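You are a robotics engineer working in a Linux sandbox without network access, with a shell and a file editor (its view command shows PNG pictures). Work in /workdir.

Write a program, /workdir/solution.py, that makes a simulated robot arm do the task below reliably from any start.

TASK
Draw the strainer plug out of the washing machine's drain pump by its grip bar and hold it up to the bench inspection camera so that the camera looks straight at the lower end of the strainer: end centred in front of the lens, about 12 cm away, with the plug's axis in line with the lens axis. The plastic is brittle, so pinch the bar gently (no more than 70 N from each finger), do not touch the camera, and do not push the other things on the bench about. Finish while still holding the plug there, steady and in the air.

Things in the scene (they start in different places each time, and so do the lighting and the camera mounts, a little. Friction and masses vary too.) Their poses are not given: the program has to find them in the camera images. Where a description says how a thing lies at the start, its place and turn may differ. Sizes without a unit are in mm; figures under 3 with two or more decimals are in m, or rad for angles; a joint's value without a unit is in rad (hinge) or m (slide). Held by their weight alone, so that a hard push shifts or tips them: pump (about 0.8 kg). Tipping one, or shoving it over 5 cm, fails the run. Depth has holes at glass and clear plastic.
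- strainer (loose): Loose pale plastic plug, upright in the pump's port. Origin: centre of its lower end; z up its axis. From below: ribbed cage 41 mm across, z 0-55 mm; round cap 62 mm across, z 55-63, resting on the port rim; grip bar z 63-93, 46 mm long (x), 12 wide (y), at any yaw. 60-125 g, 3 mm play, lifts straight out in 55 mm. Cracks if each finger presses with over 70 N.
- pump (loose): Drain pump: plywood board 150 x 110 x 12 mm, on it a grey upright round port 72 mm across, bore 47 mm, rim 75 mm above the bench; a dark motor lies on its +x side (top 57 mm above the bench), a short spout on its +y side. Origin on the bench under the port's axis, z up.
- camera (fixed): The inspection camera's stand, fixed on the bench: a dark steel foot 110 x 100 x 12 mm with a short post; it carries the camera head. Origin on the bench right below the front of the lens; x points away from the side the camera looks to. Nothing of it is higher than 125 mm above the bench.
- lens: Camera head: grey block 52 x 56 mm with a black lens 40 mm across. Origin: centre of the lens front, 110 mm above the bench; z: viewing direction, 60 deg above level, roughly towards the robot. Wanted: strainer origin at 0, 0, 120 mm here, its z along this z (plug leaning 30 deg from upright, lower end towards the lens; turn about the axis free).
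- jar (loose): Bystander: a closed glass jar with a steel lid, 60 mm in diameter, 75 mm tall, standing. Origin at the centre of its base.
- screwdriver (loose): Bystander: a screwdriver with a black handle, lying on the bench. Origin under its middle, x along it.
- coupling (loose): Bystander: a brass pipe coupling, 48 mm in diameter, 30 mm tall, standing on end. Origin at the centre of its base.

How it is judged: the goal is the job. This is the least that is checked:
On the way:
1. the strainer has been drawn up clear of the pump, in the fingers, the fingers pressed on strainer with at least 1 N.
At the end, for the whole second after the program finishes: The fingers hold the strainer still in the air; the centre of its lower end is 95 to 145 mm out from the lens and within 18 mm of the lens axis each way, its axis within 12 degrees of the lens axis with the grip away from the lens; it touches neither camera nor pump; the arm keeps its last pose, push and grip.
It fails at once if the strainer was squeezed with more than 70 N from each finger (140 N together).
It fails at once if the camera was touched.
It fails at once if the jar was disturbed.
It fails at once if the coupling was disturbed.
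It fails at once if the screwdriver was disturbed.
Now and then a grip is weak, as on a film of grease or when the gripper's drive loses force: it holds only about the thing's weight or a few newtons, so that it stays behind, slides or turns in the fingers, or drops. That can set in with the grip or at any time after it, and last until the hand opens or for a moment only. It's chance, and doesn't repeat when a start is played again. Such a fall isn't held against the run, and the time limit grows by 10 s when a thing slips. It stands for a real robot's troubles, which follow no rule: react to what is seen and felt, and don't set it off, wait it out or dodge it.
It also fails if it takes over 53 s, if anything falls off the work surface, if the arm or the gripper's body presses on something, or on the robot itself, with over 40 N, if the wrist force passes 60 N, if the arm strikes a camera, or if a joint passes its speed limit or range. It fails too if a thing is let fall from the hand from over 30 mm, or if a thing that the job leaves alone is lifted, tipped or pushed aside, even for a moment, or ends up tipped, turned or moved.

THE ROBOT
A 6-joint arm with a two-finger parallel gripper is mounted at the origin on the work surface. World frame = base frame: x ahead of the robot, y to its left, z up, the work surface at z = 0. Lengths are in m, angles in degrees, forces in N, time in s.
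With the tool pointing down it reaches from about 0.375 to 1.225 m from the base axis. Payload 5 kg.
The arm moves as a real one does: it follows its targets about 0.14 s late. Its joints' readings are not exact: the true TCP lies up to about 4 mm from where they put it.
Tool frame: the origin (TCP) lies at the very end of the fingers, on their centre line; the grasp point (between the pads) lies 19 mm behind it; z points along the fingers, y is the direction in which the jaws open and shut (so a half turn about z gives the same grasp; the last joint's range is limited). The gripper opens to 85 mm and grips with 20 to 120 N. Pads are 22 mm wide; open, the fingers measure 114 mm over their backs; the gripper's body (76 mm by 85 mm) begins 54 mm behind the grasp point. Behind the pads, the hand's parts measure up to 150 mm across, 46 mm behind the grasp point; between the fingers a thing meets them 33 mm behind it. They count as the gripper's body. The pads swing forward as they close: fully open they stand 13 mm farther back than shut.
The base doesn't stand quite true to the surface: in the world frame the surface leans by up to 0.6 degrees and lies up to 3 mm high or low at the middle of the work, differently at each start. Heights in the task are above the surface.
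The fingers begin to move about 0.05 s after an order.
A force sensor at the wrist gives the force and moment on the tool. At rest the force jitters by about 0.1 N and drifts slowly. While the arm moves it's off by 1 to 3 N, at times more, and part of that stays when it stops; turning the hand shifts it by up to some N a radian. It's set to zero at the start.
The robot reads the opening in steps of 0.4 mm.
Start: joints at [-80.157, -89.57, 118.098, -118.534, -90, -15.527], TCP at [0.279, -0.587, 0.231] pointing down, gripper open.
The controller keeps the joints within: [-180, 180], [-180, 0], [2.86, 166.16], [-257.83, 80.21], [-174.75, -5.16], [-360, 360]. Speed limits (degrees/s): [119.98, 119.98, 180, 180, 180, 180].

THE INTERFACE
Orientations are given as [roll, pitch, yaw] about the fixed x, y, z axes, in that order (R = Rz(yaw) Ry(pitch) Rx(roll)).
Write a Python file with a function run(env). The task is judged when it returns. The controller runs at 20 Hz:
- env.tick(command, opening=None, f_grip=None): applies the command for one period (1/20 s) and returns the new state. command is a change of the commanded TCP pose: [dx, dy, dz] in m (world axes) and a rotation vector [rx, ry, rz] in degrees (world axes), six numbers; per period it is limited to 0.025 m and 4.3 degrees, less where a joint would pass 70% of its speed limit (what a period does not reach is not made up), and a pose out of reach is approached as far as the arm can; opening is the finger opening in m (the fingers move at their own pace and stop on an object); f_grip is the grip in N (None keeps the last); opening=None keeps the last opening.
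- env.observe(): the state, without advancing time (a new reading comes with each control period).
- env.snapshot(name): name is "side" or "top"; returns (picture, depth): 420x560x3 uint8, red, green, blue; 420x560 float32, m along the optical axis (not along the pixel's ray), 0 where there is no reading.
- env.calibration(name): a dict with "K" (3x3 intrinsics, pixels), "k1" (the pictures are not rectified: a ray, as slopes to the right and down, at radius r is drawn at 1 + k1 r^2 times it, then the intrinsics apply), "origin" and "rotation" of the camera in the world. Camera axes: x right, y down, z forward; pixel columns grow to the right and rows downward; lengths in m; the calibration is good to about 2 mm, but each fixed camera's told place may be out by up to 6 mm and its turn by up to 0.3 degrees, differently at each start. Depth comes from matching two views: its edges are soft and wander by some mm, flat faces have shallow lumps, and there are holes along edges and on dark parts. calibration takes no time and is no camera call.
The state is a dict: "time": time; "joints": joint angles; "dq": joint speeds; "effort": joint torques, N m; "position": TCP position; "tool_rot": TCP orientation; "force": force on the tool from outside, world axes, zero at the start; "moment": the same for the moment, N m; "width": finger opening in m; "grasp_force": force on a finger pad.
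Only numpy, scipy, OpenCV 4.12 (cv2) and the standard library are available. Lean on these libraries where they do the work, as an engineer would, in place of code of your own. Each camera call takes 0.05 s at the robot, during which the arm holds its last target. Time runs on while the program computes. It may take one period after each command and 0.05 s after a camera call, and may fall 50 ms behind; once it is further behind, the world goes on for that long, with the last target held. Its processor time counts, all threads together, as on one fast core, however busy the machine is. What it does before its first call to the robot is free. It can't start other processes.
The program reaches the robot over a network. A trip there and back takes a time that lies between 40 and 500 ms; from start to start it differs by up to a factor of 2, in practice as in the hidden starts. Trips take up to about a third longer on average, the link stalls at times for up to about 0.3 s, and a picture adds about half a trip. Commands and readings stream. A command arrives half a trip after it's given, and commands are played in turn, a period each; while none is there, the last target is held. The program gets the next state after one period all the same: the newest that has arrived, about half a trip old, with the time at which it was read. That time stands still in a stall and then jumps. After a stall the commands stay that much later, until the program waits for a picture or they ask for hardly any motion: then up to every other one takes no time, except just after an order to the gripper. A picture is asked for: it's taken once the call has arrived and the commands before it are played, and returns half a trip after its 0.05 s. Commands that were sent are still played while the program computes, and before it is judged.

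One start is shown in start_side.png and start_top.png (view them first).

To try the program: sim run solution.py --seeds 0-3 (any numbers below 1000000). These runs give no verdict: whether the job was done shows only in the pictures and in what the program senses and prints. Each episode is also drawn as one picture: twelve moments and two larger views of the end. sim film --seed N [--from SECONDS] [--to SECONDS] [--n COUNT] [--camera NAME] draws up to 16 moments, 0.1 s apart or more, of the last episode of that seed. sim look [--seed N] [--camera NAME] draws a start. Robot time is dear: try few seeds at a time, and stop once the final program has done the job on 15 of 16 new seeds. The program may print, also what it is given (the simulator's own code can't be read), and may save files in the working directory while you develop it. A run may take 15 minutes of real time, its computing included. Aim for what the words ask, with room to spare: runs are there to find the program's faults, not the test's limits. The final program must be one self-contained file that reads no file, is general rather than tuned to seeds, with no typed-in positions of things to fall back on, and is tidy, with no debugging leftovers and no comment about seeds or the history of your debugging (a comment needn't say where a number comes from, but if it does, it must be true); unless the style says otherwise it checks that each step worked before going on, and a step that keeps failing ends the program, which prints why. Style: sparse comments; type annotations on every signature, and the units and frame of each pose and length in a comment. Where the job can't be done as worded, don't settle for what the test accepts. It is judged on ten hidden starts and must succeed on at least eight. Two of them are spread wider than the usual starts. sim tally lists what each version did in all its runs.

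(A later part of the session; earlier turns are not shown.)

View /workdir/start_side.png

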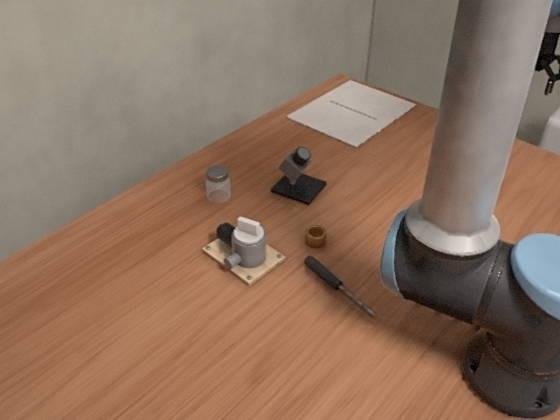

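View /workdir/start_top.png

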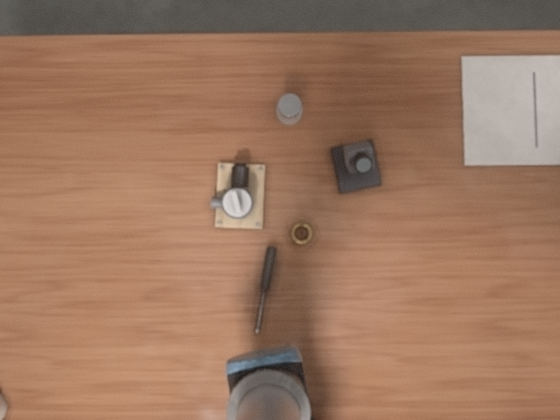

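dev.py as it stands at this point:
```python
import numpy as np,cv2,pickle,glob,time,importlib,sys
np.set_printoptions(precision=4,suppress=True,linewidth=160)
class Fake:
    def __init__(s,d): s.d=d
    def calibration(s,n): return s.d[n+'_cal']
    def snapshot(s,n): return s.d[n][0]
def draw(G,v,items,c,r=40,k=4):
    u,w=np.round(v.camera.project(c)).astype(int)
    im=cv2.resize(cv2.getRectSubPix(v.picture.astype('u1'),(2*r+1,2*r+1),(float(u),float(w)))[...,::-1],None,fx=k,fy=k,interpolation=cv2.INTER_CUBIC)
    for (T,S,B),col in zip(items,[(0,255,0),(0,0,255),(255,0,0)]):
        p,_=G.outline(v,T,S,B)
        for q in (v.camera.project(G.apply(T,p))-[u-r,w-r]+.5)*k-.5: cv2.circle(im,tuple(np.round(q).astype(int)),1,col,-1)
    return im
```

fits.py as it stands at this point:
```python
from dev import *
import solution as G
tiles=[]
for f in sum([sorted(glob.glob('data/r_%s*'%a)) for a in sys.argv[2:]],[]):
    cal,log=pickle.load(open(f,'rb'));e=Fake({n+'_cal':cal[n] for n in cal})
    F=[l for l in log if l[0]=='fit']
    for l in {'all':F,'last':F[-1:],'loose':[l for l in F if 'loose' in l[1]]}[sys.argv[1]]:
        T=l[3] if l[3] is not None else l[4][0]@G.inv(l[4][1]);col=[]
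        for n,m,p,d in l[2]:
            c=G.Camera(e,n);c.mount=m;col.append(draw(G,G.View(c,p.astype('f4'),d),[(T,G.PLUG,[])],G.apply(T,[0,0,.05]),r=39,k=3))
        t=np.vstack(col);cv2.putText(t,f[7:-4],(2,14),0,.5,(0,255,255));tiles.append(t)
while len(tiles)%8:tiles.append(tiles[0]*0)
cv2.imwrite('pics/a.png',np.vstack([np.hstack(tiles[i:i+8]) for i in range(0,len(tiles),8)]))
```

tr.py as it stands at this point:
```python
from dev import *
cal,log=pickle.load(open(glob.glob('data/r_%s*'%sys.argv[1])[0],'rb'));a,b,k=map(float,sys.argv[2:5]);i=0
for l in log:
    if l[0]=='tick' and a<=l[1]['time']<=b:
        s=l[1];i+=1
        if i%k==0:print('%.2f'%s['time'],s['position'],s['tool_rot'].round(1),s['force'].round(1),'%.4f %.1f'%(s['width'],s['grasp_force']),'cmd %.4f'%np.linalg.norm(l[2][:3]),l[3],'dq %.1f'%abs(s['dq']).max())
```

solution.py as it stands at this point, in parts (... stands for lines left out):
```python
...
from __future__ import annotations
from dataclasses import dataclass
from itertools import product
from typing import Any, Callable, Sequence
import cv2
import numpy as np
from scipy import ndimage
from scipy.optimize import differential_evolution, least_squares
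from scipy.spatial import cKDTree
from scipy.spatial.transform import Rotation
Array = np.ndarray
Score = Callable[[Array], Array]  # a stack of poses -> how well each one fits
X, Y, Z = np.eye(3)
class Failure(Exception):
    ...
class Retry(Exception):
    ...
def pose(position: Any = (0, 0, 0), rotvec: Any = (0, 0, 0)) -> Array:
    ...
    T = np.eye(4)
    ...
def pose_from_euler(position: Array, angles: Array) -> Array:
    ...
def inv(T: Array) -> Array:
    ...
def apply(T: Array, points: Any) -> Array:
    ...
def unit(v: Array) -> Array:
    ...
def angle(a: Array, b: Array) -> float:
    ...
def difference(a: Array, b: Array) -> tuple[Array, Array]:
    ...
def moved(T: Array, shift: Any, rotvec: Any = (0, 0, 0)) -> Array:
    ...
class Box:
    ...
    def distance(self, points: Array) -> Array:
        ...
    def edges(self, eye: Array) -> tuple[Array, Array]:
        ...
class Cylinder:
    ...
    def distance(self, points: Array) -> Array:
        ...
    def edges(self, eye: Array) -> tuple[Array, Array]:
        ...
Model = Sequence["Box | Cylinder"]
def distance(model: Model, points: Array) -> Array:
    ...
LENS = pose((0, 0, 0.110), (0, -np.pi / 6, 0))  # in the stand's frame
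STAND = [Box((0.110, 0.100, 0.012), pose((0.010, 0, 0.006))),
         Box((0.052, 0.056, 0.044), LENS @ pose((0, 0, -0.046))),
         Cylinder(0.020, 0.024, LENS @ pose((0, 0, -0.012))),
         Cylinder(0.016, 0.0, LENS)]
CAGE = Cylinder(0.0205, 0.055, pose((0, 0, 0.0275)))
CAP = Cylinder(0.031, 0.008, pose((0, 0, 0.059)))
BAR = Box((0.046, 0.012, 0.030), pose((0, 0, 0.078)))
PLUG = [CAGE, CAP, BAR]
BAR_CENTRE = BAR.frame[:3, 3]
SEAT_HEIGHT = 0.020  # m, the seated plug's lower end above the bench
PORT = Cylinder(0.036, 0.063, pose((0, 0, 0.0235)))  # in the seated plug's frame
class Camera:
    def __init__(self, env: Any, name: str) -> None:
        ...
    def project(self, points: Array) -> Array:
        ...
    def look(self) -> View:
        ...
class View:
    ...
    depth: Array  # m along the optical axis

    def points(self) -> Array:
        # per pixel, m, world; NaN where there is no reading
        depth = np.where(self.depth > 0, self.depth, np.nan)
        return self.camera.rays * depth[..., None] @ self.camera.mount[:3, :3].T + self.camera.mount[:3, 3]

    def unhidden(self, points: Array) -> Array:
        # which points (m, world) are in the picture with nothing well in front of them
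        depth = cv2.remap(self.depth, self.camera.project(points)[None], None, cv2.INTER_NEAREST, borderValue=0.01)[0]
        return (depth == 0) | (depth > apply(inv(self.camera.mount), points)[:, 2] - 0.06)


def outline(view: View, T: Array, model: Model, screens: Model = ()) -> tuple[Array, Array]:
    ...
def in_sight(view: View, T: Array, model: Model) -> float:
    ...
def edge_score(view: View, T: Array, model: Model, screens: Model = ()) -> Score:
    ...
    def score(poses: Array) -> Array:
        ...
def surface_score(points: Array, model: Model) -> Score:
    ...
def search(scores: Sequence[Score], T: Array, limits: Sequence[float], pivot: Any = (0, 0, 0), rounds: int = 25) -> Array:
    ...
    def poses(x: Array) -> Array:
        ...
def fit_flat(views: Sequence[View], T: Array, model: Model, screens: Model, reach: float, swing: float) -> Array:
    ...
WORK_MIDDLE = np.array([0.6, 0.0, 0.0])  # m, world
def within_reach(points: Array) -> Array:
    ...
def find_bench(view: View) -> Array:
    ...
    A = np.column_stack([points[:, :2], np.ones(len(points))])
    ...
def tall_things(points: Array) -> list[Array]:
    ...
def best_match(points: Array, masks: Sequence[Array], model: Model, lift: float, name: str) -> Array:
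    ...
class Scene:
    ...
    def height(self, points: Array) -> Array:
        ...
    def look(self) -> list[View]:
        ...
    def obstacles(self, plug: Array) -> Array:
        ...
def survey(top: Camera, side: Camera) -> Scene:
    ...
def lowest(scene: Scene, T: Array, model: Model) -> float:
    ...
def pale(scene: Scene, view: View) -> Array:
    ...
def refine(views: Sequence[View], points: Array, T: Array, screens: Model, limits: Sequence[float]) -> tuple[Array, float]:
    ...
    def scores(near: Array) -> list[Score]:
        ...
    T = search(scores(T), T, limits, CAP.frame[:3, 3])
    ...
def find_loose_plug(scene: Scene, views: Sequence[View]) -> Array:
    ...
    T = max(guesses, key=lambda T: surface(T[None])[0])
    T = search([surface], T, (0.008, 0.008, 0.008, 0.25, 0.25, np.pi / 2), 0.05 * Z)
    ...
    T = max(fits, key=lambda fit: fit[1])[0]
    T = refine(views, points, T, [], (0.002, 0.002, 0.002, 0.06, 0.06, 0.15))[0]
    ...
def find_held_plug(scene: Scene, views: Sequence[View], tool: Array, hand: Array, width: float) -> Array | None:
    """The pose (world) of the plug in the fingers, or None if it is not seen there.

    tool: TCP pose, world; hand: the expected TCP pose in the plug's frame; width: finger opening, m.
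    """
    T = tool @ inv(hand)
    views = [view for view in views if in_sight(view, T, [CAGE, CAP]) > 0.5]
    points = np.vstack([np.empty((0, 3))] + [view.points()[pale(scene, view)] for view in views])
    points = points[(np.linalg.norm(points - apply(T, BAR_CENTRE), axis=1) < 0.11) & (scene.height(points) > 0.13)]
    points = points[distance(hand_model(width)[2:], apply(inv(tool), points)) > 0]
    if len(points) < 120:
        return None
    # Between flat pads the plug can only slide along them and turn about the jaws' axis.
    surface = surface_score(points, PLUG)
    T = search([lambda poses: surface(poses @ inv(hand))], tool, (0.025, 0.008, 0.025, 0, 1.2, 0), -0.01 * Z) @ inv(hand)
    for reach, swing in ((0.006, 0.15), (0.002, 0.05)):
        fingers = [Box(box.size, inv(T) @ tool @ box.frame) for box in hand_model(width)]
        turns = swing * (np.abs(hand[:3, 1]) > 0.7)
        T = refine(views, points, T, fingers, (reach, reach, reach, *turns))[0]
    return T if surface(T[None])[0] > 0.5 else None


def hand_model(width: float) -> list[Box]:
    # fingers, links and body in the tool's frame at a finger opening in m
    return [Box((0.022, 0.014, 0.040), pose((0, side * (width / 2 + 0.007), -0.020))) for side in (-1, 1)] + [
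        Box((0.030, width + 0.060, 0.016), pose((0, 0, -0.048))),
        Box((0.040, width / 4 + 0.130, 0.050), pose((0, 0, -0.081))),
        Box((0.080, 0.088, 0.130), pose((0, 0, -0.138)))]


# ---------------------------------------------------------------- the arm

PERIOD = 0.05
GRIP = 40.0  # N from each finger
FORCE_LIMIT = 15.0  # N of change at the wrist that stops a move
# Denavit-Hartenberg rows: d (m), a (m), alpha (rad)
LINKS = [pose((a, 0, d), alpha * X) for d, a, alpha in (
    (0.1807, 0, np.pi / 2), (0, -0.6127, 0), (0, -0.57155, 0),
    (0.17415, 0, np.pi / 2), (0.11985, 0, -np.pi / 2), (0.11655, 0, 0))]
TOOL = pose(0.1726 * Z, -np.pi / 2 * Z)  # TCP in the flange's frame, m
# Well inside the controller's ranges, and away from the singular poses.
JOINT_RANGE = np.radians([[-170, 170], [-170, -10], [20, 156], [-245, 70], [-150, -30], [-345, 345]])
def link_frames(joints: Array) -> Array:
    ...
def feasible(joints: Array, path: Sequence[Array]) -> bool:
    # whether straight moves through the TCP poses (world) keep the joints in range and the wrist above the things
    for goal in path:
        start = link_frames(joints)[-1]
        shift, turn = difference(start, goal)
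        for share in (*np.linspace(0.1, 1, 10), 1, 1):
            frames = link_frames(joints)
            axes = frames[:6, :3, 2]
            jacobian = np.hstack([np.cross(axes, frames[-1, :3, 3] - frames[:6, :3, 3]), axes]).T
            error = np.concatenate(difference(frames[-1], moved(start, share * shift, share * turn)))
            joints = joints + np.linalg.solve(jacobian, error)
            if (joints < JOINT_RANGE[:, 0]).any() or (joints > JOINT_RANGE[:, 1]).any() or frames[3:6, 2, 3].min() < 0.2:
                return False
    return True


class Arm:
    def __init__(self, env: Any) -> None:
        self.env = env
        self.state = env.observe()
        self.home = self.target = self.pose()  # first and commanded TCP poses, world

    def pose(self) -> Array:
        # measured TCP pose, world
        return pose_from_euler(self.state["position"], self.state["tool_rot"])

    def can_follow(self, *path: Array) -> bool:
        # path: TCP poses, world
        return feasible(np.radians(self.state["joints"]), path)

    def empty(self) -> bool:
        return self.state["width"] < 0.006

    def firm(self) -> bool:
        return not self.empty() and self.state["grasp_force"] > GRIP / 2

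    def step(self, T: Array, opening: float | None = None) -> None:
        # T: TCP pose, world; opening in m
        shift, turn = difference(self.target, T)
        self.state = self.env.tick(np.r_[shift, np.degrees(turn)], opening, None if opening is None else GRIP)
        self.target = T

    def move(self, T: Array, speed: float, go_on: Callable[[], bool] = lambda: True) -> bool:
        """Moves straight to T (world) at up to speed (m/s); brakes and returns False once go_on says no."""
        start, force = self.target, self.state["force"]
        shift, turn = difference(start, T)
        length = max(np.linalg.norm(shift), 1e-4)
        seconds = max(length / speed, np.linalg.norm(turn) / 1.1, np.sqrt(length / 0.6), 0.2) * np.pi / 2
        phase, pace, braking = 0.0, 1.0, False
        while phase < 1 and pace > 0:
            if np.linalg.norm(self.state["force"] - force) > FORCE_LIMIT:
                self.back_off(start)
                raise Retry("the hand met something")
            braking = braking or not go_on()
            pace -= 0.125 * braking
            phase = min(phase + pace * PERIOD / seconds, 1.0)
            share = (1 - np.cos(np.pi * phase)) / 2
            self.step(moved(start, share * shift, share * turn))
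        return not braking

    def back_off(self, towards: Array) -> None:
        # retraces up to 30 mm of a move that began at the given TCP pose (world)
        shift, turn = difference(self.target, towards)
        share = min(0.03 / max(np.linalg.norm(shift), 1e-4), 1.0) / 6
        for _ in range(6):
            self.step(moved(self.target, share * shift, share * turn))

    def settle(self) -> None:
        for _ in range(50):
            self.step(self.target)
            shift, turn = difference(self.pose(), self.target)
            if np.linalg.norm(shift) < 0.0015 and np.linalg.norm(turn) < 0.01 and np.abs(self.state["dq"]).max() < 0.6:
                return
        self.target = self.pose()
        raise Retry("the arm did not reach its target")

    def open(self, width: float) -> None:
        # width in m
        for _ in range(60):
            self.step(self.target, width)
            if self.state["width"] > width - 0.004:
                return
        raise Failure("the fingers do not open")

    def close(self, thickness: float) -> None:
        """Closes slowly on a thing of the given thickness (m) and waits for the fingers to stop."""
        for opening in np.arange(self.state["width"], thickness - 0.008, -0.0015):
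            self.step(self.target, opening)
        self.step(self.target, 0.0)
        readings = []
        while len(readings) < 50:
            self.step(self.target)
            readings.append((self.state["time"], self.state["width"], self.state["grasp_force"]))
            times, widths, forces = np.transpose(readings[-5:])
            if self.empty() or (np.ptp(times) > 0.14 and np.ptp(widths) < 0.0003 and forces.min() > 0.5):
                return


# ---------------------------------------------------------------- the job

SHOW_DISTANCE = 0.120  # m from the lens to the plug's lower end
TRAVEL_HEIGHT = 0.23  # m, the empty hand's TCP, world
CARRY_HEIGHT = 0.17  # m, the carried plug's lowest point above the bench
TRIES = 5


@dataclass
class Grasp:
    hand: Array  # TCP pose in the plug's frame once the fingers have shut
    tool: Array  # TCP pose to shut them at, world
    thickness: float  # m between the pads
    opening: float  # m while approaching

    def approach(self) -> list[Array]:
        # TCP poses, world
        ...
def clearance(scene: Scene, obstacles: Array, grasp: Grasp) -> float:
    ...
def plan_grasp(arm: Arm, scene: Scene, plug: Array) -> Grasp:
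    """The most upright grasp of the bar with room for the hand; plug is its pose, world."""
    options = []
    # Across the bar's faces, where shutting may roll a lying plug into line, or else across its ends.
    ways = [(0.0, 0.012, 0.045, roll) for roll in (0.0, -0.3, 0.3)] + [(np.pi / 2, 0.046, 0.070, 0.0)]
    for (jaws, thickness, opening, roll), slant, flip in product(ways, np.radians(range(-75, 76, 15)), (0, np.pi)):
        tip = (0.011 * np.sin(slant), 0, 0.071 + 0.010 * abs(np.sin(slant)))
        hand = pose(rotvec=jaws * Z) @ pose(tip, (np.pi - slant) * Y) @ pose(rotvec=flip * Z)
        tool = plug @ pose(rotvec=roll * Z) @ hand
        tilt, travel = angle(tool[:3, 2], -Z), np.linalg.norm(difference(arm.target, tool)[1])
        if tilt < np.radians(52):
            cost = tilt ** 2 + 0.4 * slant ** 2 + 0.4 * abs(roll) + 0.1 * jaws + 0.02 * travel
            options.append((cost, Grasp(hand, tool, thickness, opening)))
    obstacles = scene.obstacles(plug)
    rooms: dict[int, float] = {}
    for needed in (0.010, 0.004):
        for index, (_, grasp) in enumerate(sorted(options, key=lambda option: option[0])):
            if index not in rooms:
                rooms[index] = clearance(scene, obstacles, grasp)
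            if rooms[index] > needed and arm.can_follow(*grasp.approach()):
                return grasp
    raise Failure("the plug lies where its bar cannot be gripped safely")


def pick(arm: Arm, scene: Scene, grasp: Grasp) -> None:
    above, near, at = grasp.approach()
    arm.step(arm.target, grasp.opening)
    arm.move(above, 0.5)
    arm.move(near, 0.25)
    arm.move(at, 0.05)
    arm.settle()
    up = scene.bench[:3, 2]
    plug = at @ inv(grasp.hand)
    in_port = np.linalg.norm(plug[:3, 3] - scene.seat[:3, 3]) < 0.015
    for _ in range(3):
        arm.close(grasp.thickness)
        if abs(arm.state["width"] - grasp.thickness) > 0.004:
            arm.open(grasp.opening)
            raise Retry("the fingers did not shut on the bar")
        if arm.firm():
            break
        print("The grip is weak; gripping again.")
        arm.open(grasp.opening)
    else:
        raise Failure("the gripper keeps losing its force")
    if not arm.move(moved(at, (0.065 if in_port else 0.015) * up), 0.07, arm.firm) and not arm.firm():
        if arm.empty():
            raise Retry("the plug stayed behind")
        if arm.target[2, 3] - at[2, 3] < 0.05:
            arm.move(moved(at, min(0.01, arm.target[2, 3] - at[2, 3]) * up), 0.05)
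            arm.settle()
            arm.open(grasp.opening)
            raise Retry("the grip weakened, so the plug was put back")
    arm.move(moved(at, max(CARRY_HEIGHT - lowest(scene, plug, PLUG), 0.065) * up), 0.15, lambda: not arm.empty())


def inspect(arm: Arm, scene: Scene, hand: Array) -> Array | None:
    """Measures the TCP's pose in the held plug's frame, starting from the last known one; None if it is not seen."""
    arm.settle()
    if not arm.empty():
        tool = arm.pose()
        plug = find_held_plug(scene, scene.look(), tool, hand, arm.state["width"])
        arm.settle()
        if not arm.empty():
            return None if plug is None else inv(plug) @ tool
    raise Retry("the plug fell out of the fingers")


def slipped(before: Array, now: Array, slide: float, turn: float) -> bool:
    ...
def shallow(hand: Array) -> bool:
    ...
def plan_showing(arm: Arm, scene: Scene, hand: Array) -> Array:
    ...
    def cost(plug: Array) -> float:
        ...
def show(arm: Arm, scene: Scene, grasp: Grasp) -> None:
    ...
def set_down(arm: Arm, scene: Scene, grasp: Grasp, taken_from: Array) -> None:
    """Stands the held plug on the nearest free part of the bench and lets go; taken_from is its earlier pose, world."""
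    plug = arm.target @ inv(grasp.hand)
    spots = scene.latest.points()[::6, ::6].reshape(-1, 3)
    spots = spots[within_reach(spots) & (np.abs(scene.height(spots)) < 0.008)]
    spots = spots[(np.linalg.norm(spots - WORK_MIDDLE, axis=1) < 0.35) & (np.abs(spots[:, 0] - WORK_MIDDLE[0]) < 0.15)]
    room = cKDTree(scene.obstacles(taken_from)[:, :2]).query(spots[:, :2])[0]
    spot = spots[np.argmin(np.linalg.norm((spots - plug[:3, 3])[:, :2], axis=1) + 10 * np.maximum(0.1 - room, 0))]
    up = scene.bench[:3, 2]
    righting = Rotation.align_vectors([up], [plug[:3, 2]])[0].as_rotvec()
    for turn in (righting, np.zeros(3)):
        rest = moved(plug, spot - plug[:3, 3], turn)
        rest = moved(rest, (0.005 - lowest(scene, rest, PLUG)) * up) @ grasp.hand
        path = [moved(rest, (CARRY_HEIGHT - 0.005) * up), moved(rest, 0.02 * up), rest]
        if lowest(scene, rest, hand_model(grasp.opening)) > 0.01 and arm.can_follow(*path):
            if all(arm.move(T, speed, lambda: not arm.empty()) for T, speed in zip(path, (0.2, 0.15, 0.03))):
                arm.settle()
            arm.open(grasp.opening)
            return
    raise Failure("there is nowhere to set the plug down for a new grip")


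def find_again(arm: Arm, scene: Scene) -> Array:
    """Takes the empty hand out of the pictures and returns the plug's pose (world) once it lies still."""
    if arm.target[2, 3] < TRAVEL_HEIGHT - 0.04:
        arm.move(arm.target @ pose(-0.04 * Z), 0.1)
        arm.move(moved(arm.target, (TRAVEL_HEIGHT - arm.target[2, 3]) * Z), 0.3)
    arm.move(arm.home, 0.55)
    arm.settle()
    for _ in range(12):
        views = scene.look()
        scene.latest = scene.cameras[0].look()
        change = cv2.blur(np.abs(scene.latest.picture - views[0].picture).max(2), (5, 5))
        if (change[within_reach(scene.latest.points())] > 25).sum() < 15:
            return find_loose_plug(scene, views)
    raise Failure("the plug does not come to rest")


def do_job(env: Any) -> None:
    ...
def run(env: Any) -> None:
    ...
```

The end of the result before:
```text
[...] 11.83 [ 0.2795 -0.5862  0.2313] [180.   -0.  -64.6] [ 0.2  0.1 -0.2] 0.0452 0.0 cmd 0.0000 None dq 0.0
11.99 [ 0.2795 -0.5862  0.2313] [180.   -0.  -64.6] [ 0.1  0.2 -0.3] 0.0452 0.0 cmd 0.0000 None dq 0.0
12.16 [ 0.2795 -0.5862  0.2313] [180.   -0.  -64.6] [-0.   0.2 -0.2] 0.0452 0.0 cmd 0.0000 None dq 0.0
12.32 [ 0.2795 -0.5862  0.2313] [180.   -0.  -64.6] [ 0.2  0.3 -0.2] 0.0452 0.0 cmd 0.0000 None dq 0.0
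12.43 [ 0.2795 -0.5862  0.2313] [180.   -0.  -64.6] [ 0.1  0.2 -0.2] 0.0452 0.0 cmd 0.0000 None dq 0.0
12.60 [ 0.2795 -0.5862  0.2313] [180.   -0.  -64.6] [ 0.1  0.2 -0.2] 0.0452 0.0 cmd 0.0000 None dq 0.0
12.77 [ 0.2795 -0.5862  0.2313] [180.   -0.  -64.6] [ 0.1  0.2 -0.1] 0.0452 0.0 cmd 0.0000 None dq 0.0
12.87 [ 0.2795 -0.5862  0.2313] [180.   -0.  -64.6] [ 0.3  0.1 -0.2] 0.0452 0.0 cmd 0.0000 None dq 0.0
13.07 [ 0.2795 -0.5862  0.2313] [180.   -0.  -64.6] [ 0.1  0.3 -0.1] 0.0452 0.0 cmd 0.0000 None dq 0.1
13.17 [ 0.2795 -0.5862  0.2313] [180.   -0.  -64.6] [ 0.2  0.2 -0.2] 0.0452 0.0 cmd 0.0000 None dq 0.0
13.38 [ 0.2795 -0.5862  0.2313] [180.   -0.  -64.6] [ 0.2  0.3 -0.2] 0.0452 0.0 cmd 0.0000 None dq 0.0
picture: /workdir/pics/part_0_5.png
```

```bash
cd /workdir; cat > t7.py <<'E'
from dev import *
import solution as G
def load(f):
    cal,log=pickle.load(open(f,'rb'));S=[l for l in log if l[0]=='snap']
    e=Fake({**{n+'_cal':cal[n] for n in cal},'top':[S[0][2]],'side':[S[1][2]]});C={n:G.Camera(e,n) for n in cal}
    sc=G.survey(C['top'],C['side'])
    return sc,[(l[1],[G.View(C[n],p.astype('f4'),d) for n,m,p,d in l[2]],l[3],l[4]) for l in log if l[0]=='fit'],log
if __name__=='__main__':
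  sc,F,log=load('data/r_b_474525.pkl');rows=[]
  h0=G.pose((0,0,.071),(np.pi,0,0))
  for _,vs,T,(tool,hand,w) in F[1:]:
    h=min([h0,h0@G.pose(rotvec=(0,0,np.pi))],key=lambda h:np.linalg.norm(h-hand));E0=tool@G.inv(h);row=[]
    for v in vs:
        c=G.apply(E0,[0,0,.05])
        row.append(draw(G,v,[],c,r=39,k=5));row.append(draw(G,v,[(E0,G.PLUG,[]),(T,G.PLUG,[])],c,r=39,k=5))
        P=v.points();d=G.distance(G.PLUG,G.apply(G.inv(E0),np.nan_to_num(P)))
        im=cv2.applyColorMap(np.clip(d/.02*127+127,0,255).astype('u1'),cv2.COLORMAP_JET)[...,::-1]*(G.pale(sc,v)&(d<.08))[...,None]
        row.append(draw(G,G.View(v.camera,im,v.depth),[],c,r=39,k=5))
        print([G.edge_score(v,x,G.PLUG)(x[None]) for x in(E0,T)])
    rows+=[np.hstack(row[:3]),np.hstack(row[3:])]
  cv2.imwrite('pics/a.png',np.vstack(rows))
E
python3 t7.py
```

View /workdir/pics/a.png

```text
[array([5.2412], dtype=float32), array([4.4757], dtype=float32)]
[array([5.5803], dtype=float32), array([5.0217], dtype=float32)]
[array([5.4247], dtype=float32), array([4.3825], dtype=float32)]
[array([5.716], dtype=float32), array([5.0116], dtype=float32)]
```

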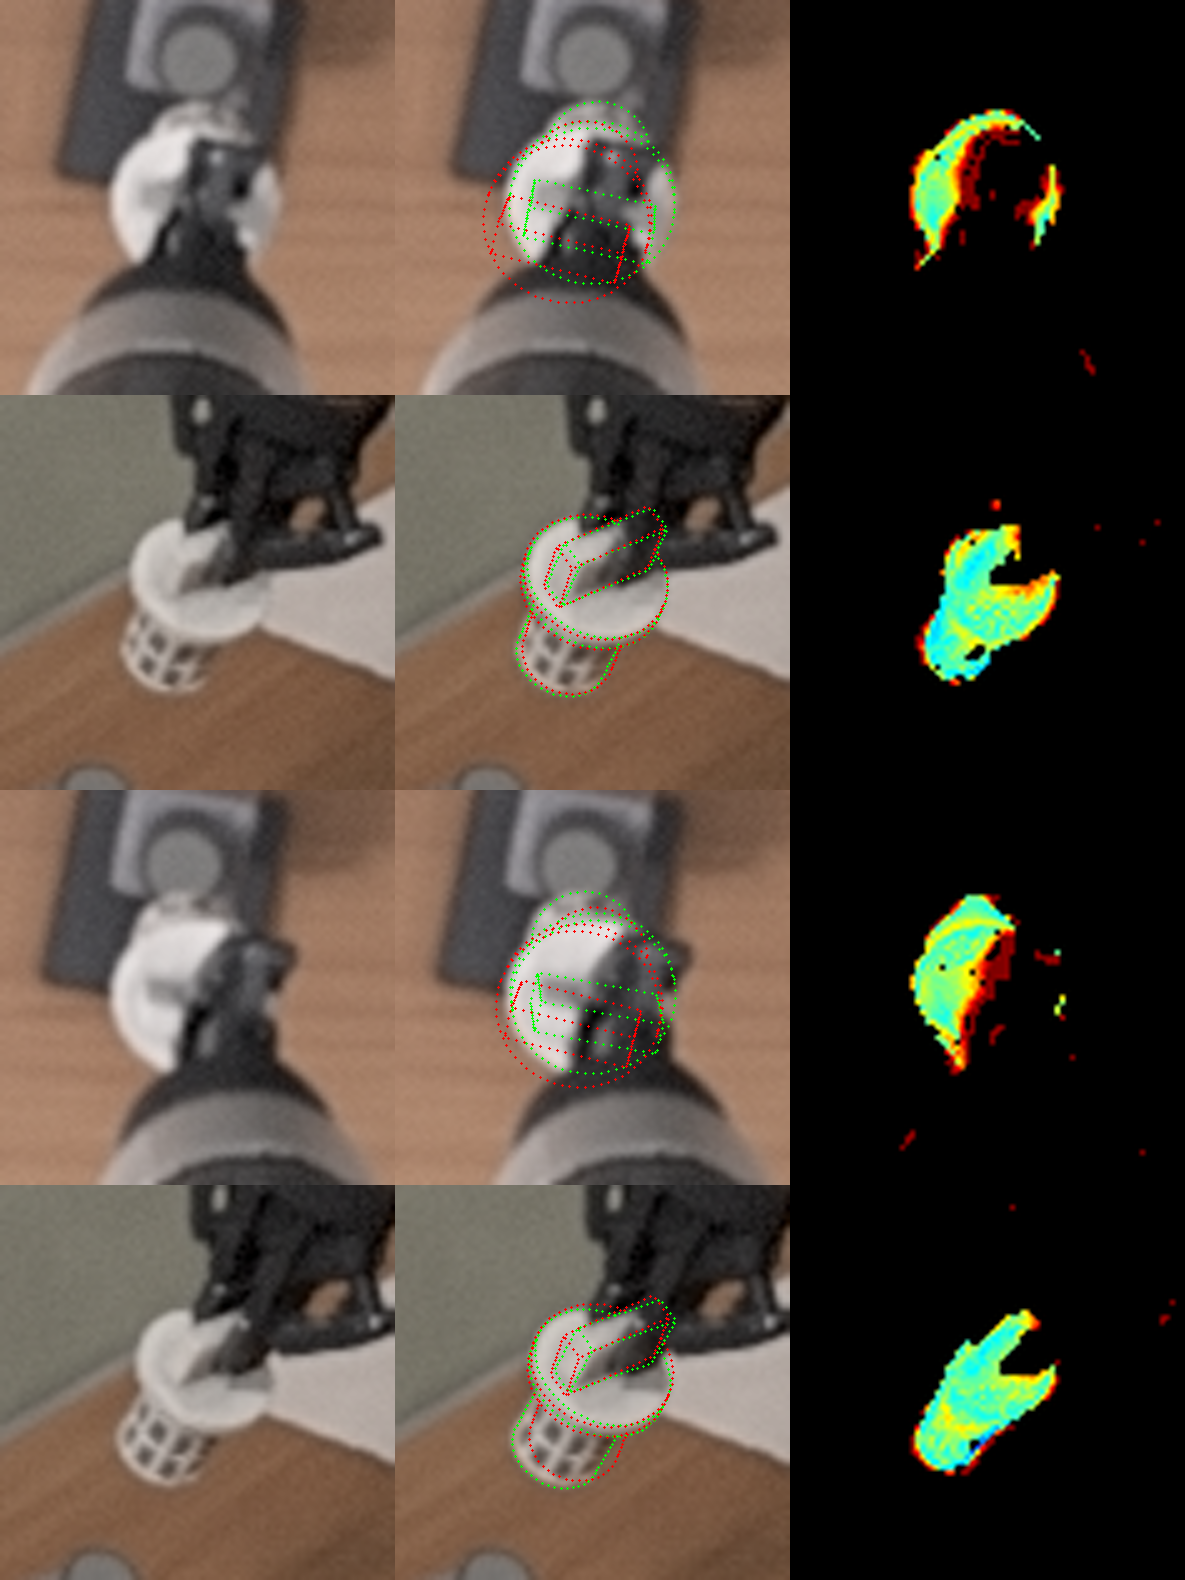

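```bash
cd /workdir; python3 - <<'E'
s=open('solution.py').read()
a=s.index("    T = tool @ inv(hand)\n    views = [");b=s.index("def hand_model(")
s=s[:a]+'''    expected, gripper = tool @ inv(hand), hand_model(width)
    views = [view for view in views if in_sight(view, expected, [CAGE, CAP]) > 0.6]
    points = np.vstack([np.empty((0, 3))] + [view.points()[pale(scene, view) & view.smooth()] for view in views])
    near = np.linalg.norm(points - apply(expected, BAR_CENTRE), axis=1) < 0.11
    points = points[near & (scene.height(points) > 0.13) & (distance(gripper[2:], apply(inv(tool), points)) > 0)]
    if len(points) < 100:
        return None
    surface = surface_score(points, PLUG)

    def fit(T: Array, *stages: tuple[float, float]) -> tuple[Array, float]:
        # each stage shifts T (world) by up to reach (m) and turns it about the jaws' axis by up to swing (rad)
        for reach, swing in stages:
            screens = [Box(box.size, inv(T) @ tool @ box.frame) for box in gripper]
            T, score = refine(views, points, T, screens, (reach, reach, reach, *swing * (np.abs(hand[:3, 1]) > 0.7)))
        return T, score

    # Between flat pads the plug can only slide along them and turn about the jaws' axis.
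    slid = search([lambda poses: surface(poses @ inv(hand))], tool, (0.025, 0.006, 0.025, 0, 1.2, 0), -0.01 * Z)
    unturned, unturned_score = fit(expected, (0.008, 0), (0.002, 0))
    T, score = max((fit(T, (0.008, 0.25), (0.002, 0.06)) for T in (slid @ inv(hand), unturned)), key=lambda f: f[1])
    DBG.append((score-unturned_score,surface(T[None])[0],len(points)))
    T = T if score > unturned_score + 0.1 * len(views) else unturned
    return T if surface(T[None])[0] > 0.5 else None


DBG=[]
'''+s[b:]
s=s.replace('''    def unhidden(''','''    def smooth(self) -> Array:
        # pixels away from steps in depth, where readings are smeared
        highest = ndimage.maximum_filter(self.depth, 3)
        return highest - ndimage.minimum_filter(np.where(self.depth > 0, self.depth, 9.0), 3) < 0.014

    def unhidden(''')
open('solution.py','w').write(s)
E
cat > t8.py <<'E'
from t7 import *
from multiprocessing import Pool
def one(f):
    rng=np.random.default_rng(0);out=[]
    sc,F,log=load(f);h0=G.pose((0,0,.071),(np.pi,0,0))
    for nm,vs,T,a in F:
        if 'held' not in nm: continue
        tool,hand,w=a
        h=min([h0,h0@G.pose(rotvec=(0,0,np.pi))],key=lambda h:np.linalg.norm(h-hand));t=time.process_time()
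        T0=G.find_held_plug(sc,vs,tool,h,w);t=time.process_time()-t
        if T0 is None: out.append('None');continue
        d=G.difference(G.inv(h),G.inv(tool)@T0);s='%s %s %.1f %s t%.2f |'%(f[7:-4],(d[0]*1e3).round(1),np.degrees(d[1][1]),np.round(G.DBG[-1],2),t)
        for z,r in((.012,0),(0,.12),(.004,-.25),(.008,.6),(-.004,-.9)):
            T=G.find_held_plug(sc,vs,tool,h@G.pose((0,0,z-.01),(0,r,0))@G.pose((0,0,.01)),w)
            s+=' None' if T is None else ' %.0f/%.0f'%tuple(np.linalg.norm(G.difference(T0,T),axis=1)*[1e3,57.3])
        out.append(s)
    return out
for o in Pool(4).map(one,sum([sorted(glob.glob('data/r_%s*'%a)) for a in sys.argv[1:]],[])):print('\n'.join(o))
E
OMP_NUM_THREADS=1 python3 t8.py b_
```

```text
b_455841 [ 0.8 -2.9 -0.8] -0.0 [  0.     0.91 397.  ] t0.54 | 1/1 0/0 1/1 1/0 1/1
b_455841 [ 0.5 -0.5 -1.6] -0.0 [ -0.02   0.81 599.  ] t0.79 | 1/0 1/1 1/1 0/0 1/1
b_455841 [ 0.5 -0.5 -0.8] 0.0 [  0.01   0.85 556.  ] t0.77 | 1/0 0/0 0/0 0/0 0/0
b_472441 [ 1.9  2.6 -0.6] -0.0 [  0.06   0.88 272.  ] t0.66 | 2/2 2/2 2/2 2/2 2/2
b_472441 [ 3.   1.1 -1.6] -0.0 [  0.08   0.85 471.  ] t0.73 | 1/0 2/2 2/2 2/2 9/5
b_472441 [ 1.9  1.4 -1.7] -0.0 [  0.02   0.86 464.  ] t0.71 | 0/0 1/1 1/1 1/2 7/5
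b_474525 [-3.2  2.  -2.7] -0.0 [  0.04   0.86 413.  ] t0.55 | 0/0 1/2 1/2 1/2 1/2
b_474525 [-1.5  0.  -1.3] 0.0 [  0.    0.8 282. ] t0.74 | 1/0 0/0 7/7 0/0 6/7
b_474525 [-1.8  0.4 -0.7] -0.0 [  0.     0.83 362.  ] t0.68 | 1/0 0/0 1/1 0/0 0/0
b_482216 [ 0.7 -4.9 -0.9] -0.0 [  0.08   0.86 661.  ] t0.69 | 1/0 1/1 13/14 1/2 None
b_482216 [-4.2 -5.2 -0.2] -0.0 [  0.     0.78 487.  ] t0.74 | 2/0 1/1 1/1 1/1 1/1
b_482216 [-3.8 -5.1  1.3] -0.0 [  0.06   0.81 482.  ] t0.77 | 0/0 0/0 0/0 0/0 1/1

b_510037 [-0.6  2.6 -3.3] -0.0 [  0.03   0.85 257.  ] t0.57 | 0/0 1/2 1/3 3/3 3/5
b_510037 [-0.7 -1.   0.4] 0.0 [  0.02   0.88 524.  ] t0.74 | 1/1 1/1 1/1 1/1 1/1
b_510037 [-0.6 -1.2  0.1] -0.0 [  0.     0.87 502.  ] t0.81 | 0/0 0/0 0/0 0/0 0/0
```

```bash
cd /workdir; python3 - <<'E'
s=open('solution.py').read()
s=s.replace("    DBG.append((score-unturned_score,surface(T[None])[0],len(points)))\n","").replace("DBG=[]\n","")
s=s.replace("tool, (0.025, 0.006, 0.025, 0, 1.2, 0), -0.01 * Z)","tool, (0.025, 0.008, 0.025, 0, 1.2, 0), -0.01 * Z, 45)")
s=s.replace("arm.move(above, 0.5)","arm.move(above, 0.45)").replace("arm.move(arm.home, 0.55)","arm.move(arm.home, 0.45)")
s=s.replace('''    def step(self, T: Array, opening: float | None = None) -> None:
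        # T: TCP pose, world; opening in m
        shift, turn = difference(self.target, T)
        self.state = self.env.tick(np.r_[shift, np.degrees(turn)], opening, None if opening is None else GRIP)
''','''    def step(self, T: Array, opening: float | None = None, grip: float = GRIP) -> None:
        # T: TCP pose, world; opening in m; grip in N, sent along with an opening
        shift, turn = difference(self.target, T)
        self.state = self.env.tick(np.r_[shift, np.degrees(turn)], opening, None if opening is None else grip)
''')
s=s.replace("GRIP = 40.0  # N from each finger\n","GRIP, LIGHT_GRIP = 40.0, 20.0  # N from each finger\n")
s=s.replace('''        self.target = self.pose()
        raise Retry("the arm did not reach its target")
''','''        self.target = self.pose()
        if np.linalg.norm(shift) > 0.005 or np.linalg.norm(turn) > 0.03:
            raise Retry("the arm did not reach its target")
''')
s=s.replace('''    hand: Array  # TCP pose in the plug's frame once the fingers have shut
''','''    planned: Array  # TCP pose in the plug's frame once the fingers have shut
    hand: Array  # the same as last seen
''').replace("Grasp(hand, tool,","Grasp(hand, hand, tool,")
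a=s.index("        rest = moved(plug, spot - plug");b=s.index('    raise Failure("there is nowhere')
s=s[:a]+'''        rest = moved(plug, spot - plug[:3, 3], turn) @ grasp.hand
        low = min(lowest(scene, rest @ inv(hand), PLUG) for hand in (grasp.hand, grasp.planned))
        rest = moved(rest, (0.007 - low) * up)
        above, near = moved(rest, (CARRY_HEIGHT - 0.007) * up), moved(rest, 0.012 * up)
        if lowest(scene, rest, hand_model(grasp.opening)) > 0.01 and arm.can_follow(above, rest):
            if arm.move(above, 0.2, arm.holding) and arm.move(near, 0.15, arm.holding):
                arm.step(near, 0.0, LIGHT_GRIP)  # should the plug land early, it slides in the fingers
                arm.move(rest, 0.015)
                arm.settle()
            arm.open(grasp.opening)
            return
'''+s[b:]
s=s.replace('''    def empty(self) -> bool:
        return self.state["width"] < 0.006
''','''    def holding(self) -> bool:
        return self.state["width"] > 0.006
''').replace("lambda: not arm.empty()","arm.holding").replace("not arm.empty()","arm.holding()").replace("not self.empty()","self.holding()").replace("arm.empty()","not arm.holding()").replace("self.empty()","not self.holding()")
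open('solution.py','w').write(s)
E
cat > fault.py <<'E'

_ps=plan_showing
def plan_showing(arm,sc,hand):
    r=_R[0]
    if r.fault is None: r.fault=[arm.state['time']+DELAY]
    return _ps(arm,sc,hand)
_tick=Rec.tick
def _t2(s,c,opening=None,f_grip=None):
    if s.fault and s.last['time']>s.fault[0]:
        if MODE=='weak': s.weak=True; s.fault=[]
        elif s.last['width']<0.02: opening=0.03
        else: opening=0.0; s.fault=[]; s.mask=True
    st=_tick(s,c,opening,f_grip)
    if MODE=='drop' and ((s.fault and st['time']>s.fault[0]) or getattr(s,'mask',0)):
        if st['width']<0.006: s.mask=False
        elif st['width']>0.013: st=dict(st,width=0.0,grasp_force=0.0)
    return st
Rec.tick=_t2
E
(cat solution.py rec.py fault.py; echo "TAG='c';MODE='weak';DELAY=2.0") > try.py; sim run try.py --seeds 5
(cat solution.py rec.py fault.py; echo "TAG='d';MODE='drop';DELAY=2.0") > try.py; sim run try.py --seeds 6,7
```

```text
seed 5: ran (40.95 s, 5.33 s of it while the program computed)
  peaks (forces smoothed over 0.04 s; joint_speed as a share of its limit): {'wrist_N': 4.29, 'joint_speed': 0.42}
  printed:
      0.0 survey (array([0.656, 0.079, 0.019]), array([ 0.706, -0.107, -0.002]), -13)
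      1.1 plan_grasp (0.012, 'tool', array([ 0.   ,  0.009, -1.   ]), 'slant', 0, 'room', np.float64(0.028))
      10.6 find_held_plug (array([-0.7,  2.3, -1.3]), array([ 0., -0.,  0.]))
      14.1 find_held_plug (array([-0.6, -2.5,  1.2]), array([-0.,  0.,  0.]))
    At 15.4 s: the grip weakened.
      23.4 find_loose_plug (array([ 0.553, -0.156, -0.002]), 'axis', array([-0.012, -0.003,  1.   ]), 'bar', array([0.175, 0.985, 0.005]), 'low', np.float64(0.0004))
      23.4 plan_grasp (0.012, 'tool', array([ 0.012,  0.003, -1.   ]), 'slant', 0, 'room', np.float64(0.044))
      33.8 find_held_plug (array([ 1.7, -0.2,  0.8]), array([ 0., -0.,  0.]))
      36.2 find_held_plug (array([-3. ,  0.3, -1.4]), array([-0., -0., -0.]))
      38.1 find_held_plug (array([0.4, 0.1, 0.4]), array([0., 0., 0.]))
    The plug is before the lens: seen 0.7 mm and 0.0 degrees off.
    log 474525 (39.5, 0.011194, 40.2) max pad 41.0
seed 5 drawn, picture: /workdir/pics/film_17_5.png
1 run
seed 6: ran (21.75 s, 2.81 s of it while the program computed)
  peaks (forces smoothed over 0.04 s; joint_speed as a share of its limit): {'wrist_N': 2.59, 'joint_speed': 0.52}
  printed:
      0.0 survey (array([ 0.599, -0.244,  0.021]), array([0.669, 0.227, 0.   ]), -6)
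      0.9 plan_grasp (0.012, 'tool', array([-0.005, -0.001, -1.   ]), 'slant', 0, 'room', np.float64(0.03))
      9.6 find_held_plug (array([ 0.4,  1.9, -2.5]), array([-0., -0., -0.]))
    At 14.3 s: the plug fell out of the fingers.
      17.9 find_loose_plug (array([0.629, 0.093, 0.02 ]), 'axis', array([ 0.681, -0.705,  0.199]), 'bar', array([-0.105,  0.175,  0.979]), 'low', np.float64(-0.001))
    Stopped: the plug lies where its bar cannot be gripped safely.
    log 510037 (17.875, 0.0, 0.0) max pad 41.3
seed 7: ran (22.73 s, 3.02 s of it while the program computed)
  peaks (forces smoothed over 0.04 s; joint_speed as a share of its limit): {'wrist_N': 2.72, 'joint_speed': 0.45}
  printed:
      0.0 survey (array([0.632, 0.242, 0.021]), array([ 0.536, -0.243, -0.003]), 9)
      1.3 plan_grasp (0.012, 'tool', array([ 0.007,  0.007, -1.   ]), 'slant', 0, 'room', np.float64(0.029))
      11.4 find_held_plug (array([-0.5, -1.1, -2.2]), array([ 0., -0., -0.]))
    At 16.5 s: the plug fell out of the fingers.
      18.4 find_loose_plug (array([ 0.642, -0.037,  0.016]), 'axis', array([ 0.732, -0.645,  0.218]), 'bar', array([-0.537, -0.744, -0.399]), 'low', np.float64(-0.0023))
    Stopped: the plug lies where its bar cannot be gripped safely.
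    log 455841 (18.4417, 0.0, 0.0) max pad 41.6
seed 6 drawn, picture: /workdir/pics/film_19_6.png
seed 7 drawn, picture: /workdir/pics/film_19_7.png
2 run
```

```bash
cd /workdir; python3 fits.py loose c_ d_; cat > t9.py <<'E'
from t7 import *
for f in sorted(glob.glob('data/r_d_*')):
    sc,F,log=load(f);_,vs,T,_=F[-1];sc.latest=vs[0];st=[l[1] for l in log if l[0]=='tick'][-1]
    class E:
        def observe(s): return st
    arm=G.Arm(E());c=G.clearance
    def cl(sc,ob,g):
        r=c(sc,ob,g);print(g.thickness,g.tool[:3,2],round(np.degrees(G.angle(g.hand[:3,2],-G.Z))),'room %.4f low %.4f'%(r,G.lowest(sc,g.tool,G.hand_model(g.opening))),arm.can_follow(*g.approach()));return r
    G.clearance=cl
    try:G.plan_grasp(arm,sc,T)
    except Exception as e:print(e)
    G.clearance=c
    ob=sc.obstacles(T);ob=ob[np.linalg.norm(ob-T[:3,3],axis=1)<.08];print(G.apply(G.inv(T),ob)[:30])
E
python3 t9.py
```

View /workdir/pics/a.png

View /workdir/pics/film_19_7.png

```text
0.046 [-0.0031  0.4741 -0.8805] 60 room 0.0014 low 0.0049 True
0.046 [-0.2214  0.5799 -0.784 ] 45 room 0.0018 low 0.0040 True
0.046 [-0.0031  0.4741 -0.8805] 60 room 0.0014 low 0.0049 True
0.046 [-0.2214  0.5799 -0.784 ] 45 room 0.0018 low 0.0040 True
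0.046 [ 0.2154  0.336  -0.9169] 75 room 0.0005 low 0.0064 True
0.046 [ 0.2154  0.336  -0.9169] 75 room 0.0005 low 0.0064 True
0.046 [-0.4246  0.6462 -0.6341] 30 room 0.0006 low 0.0035 True
0.046 [-0.4246  0.6462 -0.6341] 30 room 0.0006 low 0.0035 True
0.012 [-0.7029 -0.2479 -0.6667] 60 room -0.0122 low 0.0007 True
0.012 [-0.7029 -0.2479 -0.6667] 60 room -0.0122 low 0.0007 True
0.012 [-0.5651 -0.4693 -0.6785] 75 room -0.0223 low 0.0010 True
0.012 [-0.5651 -0.4693 -0.6785] 75 room -0.0223 low 0.0010 True
the plug lies where its bar cannot be gripped safely
[[-0.0582  0.0095  0.054 ]
 [-0.0553  0.0074  0.057 ]
 [-0.0505  0.0117  0.0598]
 [-0.0583  0.0257  0.0447]
 [-0.0563  0.0208  0.0479]
 [-0.0522  0.0228  0.0507]
 [-0.0493  0.0208  0.0538]
 [-0.0445  0.025   0.0565]
 [-0.0454  0.0376  0.0537]
 [-0.0424  0.0359  0.0567]
 [-0.0524  0.0391  0.0414]
 [-0.0503  0.0341  0.0446]
 [-0.0462  0.0362  0.0474]
 [-0.0433  0.0341  0.0505]
 [-0.0385  0.0384  0.0532]
 [-0.0443  0.0475  0.0413]]
0.012 [-0.2495  0.2011 -0.9473] 60 room -0.0070 low 0.0209 True
0.012 [-0.2495  0.2011 -0.9473] 60 room -0.0070 low 0.0209 True
0.012 [-0.4071  0.3749 -0.8329] 45 room -0.0115 low 0.0197 True
0.012 [-0.4071  0.3749 -0.8329] 45 room -0.0115 low 0.0197 True
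0.012 [-0.0748  0.0135 -0.9971] 75 room -0.0075 low 0.0229 True
0.012 [-0.068   0.3837 -0.9209] 60 room -0.0057 low 0.0142 True
0.012 [-0.0748  0.0135 -0.9971] 75 room -0.0075 low 0.0229 True
0.012 [-0.2589  0.524  -0.8114] 45 room -0.0079 low 0.0130 True
0.012 [-0.068   0.3837 -0.9209] 60 room -0.0057 low 0.0142 True
0.012 [-0.4391  0.0319 -0.8979] 60 room -0.0170 low 0.0117 True
0.012 [-0.562   0.2368 -0.7925] 45 room -0.0188 low 0.0106 True
0.012 [-0.2589  0.524  -0.8114] 45 room -0.0079 low 0.0130 True
0.012 [-0.4391  0.0319 -0.8979] 60 room -0.0170 low 0.0117 True
0.012 [-0.537   0.5232 -0.6617] 30 room -0.0145 low 0.0194 True
0.012 [-0.562   0.2368 -0.7925] 45 room -0.0188 low 0.0106 True
0.012 [ 0.1276  0.2173 -0.9677] 75 room -0.0020 low 0.0157 True
0.012 [-0.537   0.5232 -0.6617] 30 room -0.0145 low 0.0194 True
0.012 [ 0.1276  0.2173 -0.9677] 75 room -0.0020 low 0.0157 True
0.012 [-0.2863 -0.1751 -0.942 ] 75 room -0.0116 low 0.0131 True
0.012 [-0.2863 -0.1751 -0.942 ] 75 room -0.0116 low 0.0131 True
0.012 [-0.4322  0.6286 -0.6465] 30 room -0.0080 low 0.0126 True
0.012 [-0.6465  0.4255 -0.6332] 30 room -0.0197 low 0.0102 True
0.012 [-0.4322  0.6286 -0.6465] 30 room -0.0080 low 0.0126 True
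0.012 [-0.6465  0.4255 -0.6332] 30 room -0.0197 low 0.0102 True
the plug lies where its bar cannot be gripped safely
[[-0.011   0.0578  0.0025]
 [-0.0058  0.0618  0.0071]
 [-0.0173  0.0637  0.0084]
 [-0.0079  0.055  -0.0072]
 [-0.005   0.0587 -0.0031]
 [-0.0033  0.0622  0.0008]
 [-0.0051  0.0653  0.0039]
 [-0.0043  0.0687  0.0076]
 [-0.0059  0.0718  0.0108]
 [-0.0133  0.0742  0.0129]
 [-0.0024  0.0591 -0.0093]
 [-0.0021  0.0625 -0.0057]
 [-0.0045  0.0655 -0.0027]
 [-0.0109  0.068  -0.0005]
 [-0.0079  0.0716  0.0036]
 [-0.0048  0.0753  0.0077]
 [-0.0069  0.0783  0.0108]
 [ 0.0005  0.0596 -0.0154]
 [-0.0022  0.0626 -0.0125]
 [-0.0096  0.0649 -0.0105]
 [-0.0117  0.0779  0.0032]
 [-0.0096  0.0584 -0.0244]
 [ 0.0025  0.0632 -0.0183]
 [ 0.0001  0.0662 -0.0153]
 [-0.0055  0.0623 -0.0268]
 [ 0.007   0.0672 -0.0205]
 [ 0.0022  0.0699 -0.0181]
 [-0.0055  0.0657 -0.0301]
 [ 0.0037  0.0702 -0.0245]
 [-0.0032  0.0726 -0.0225]]
```

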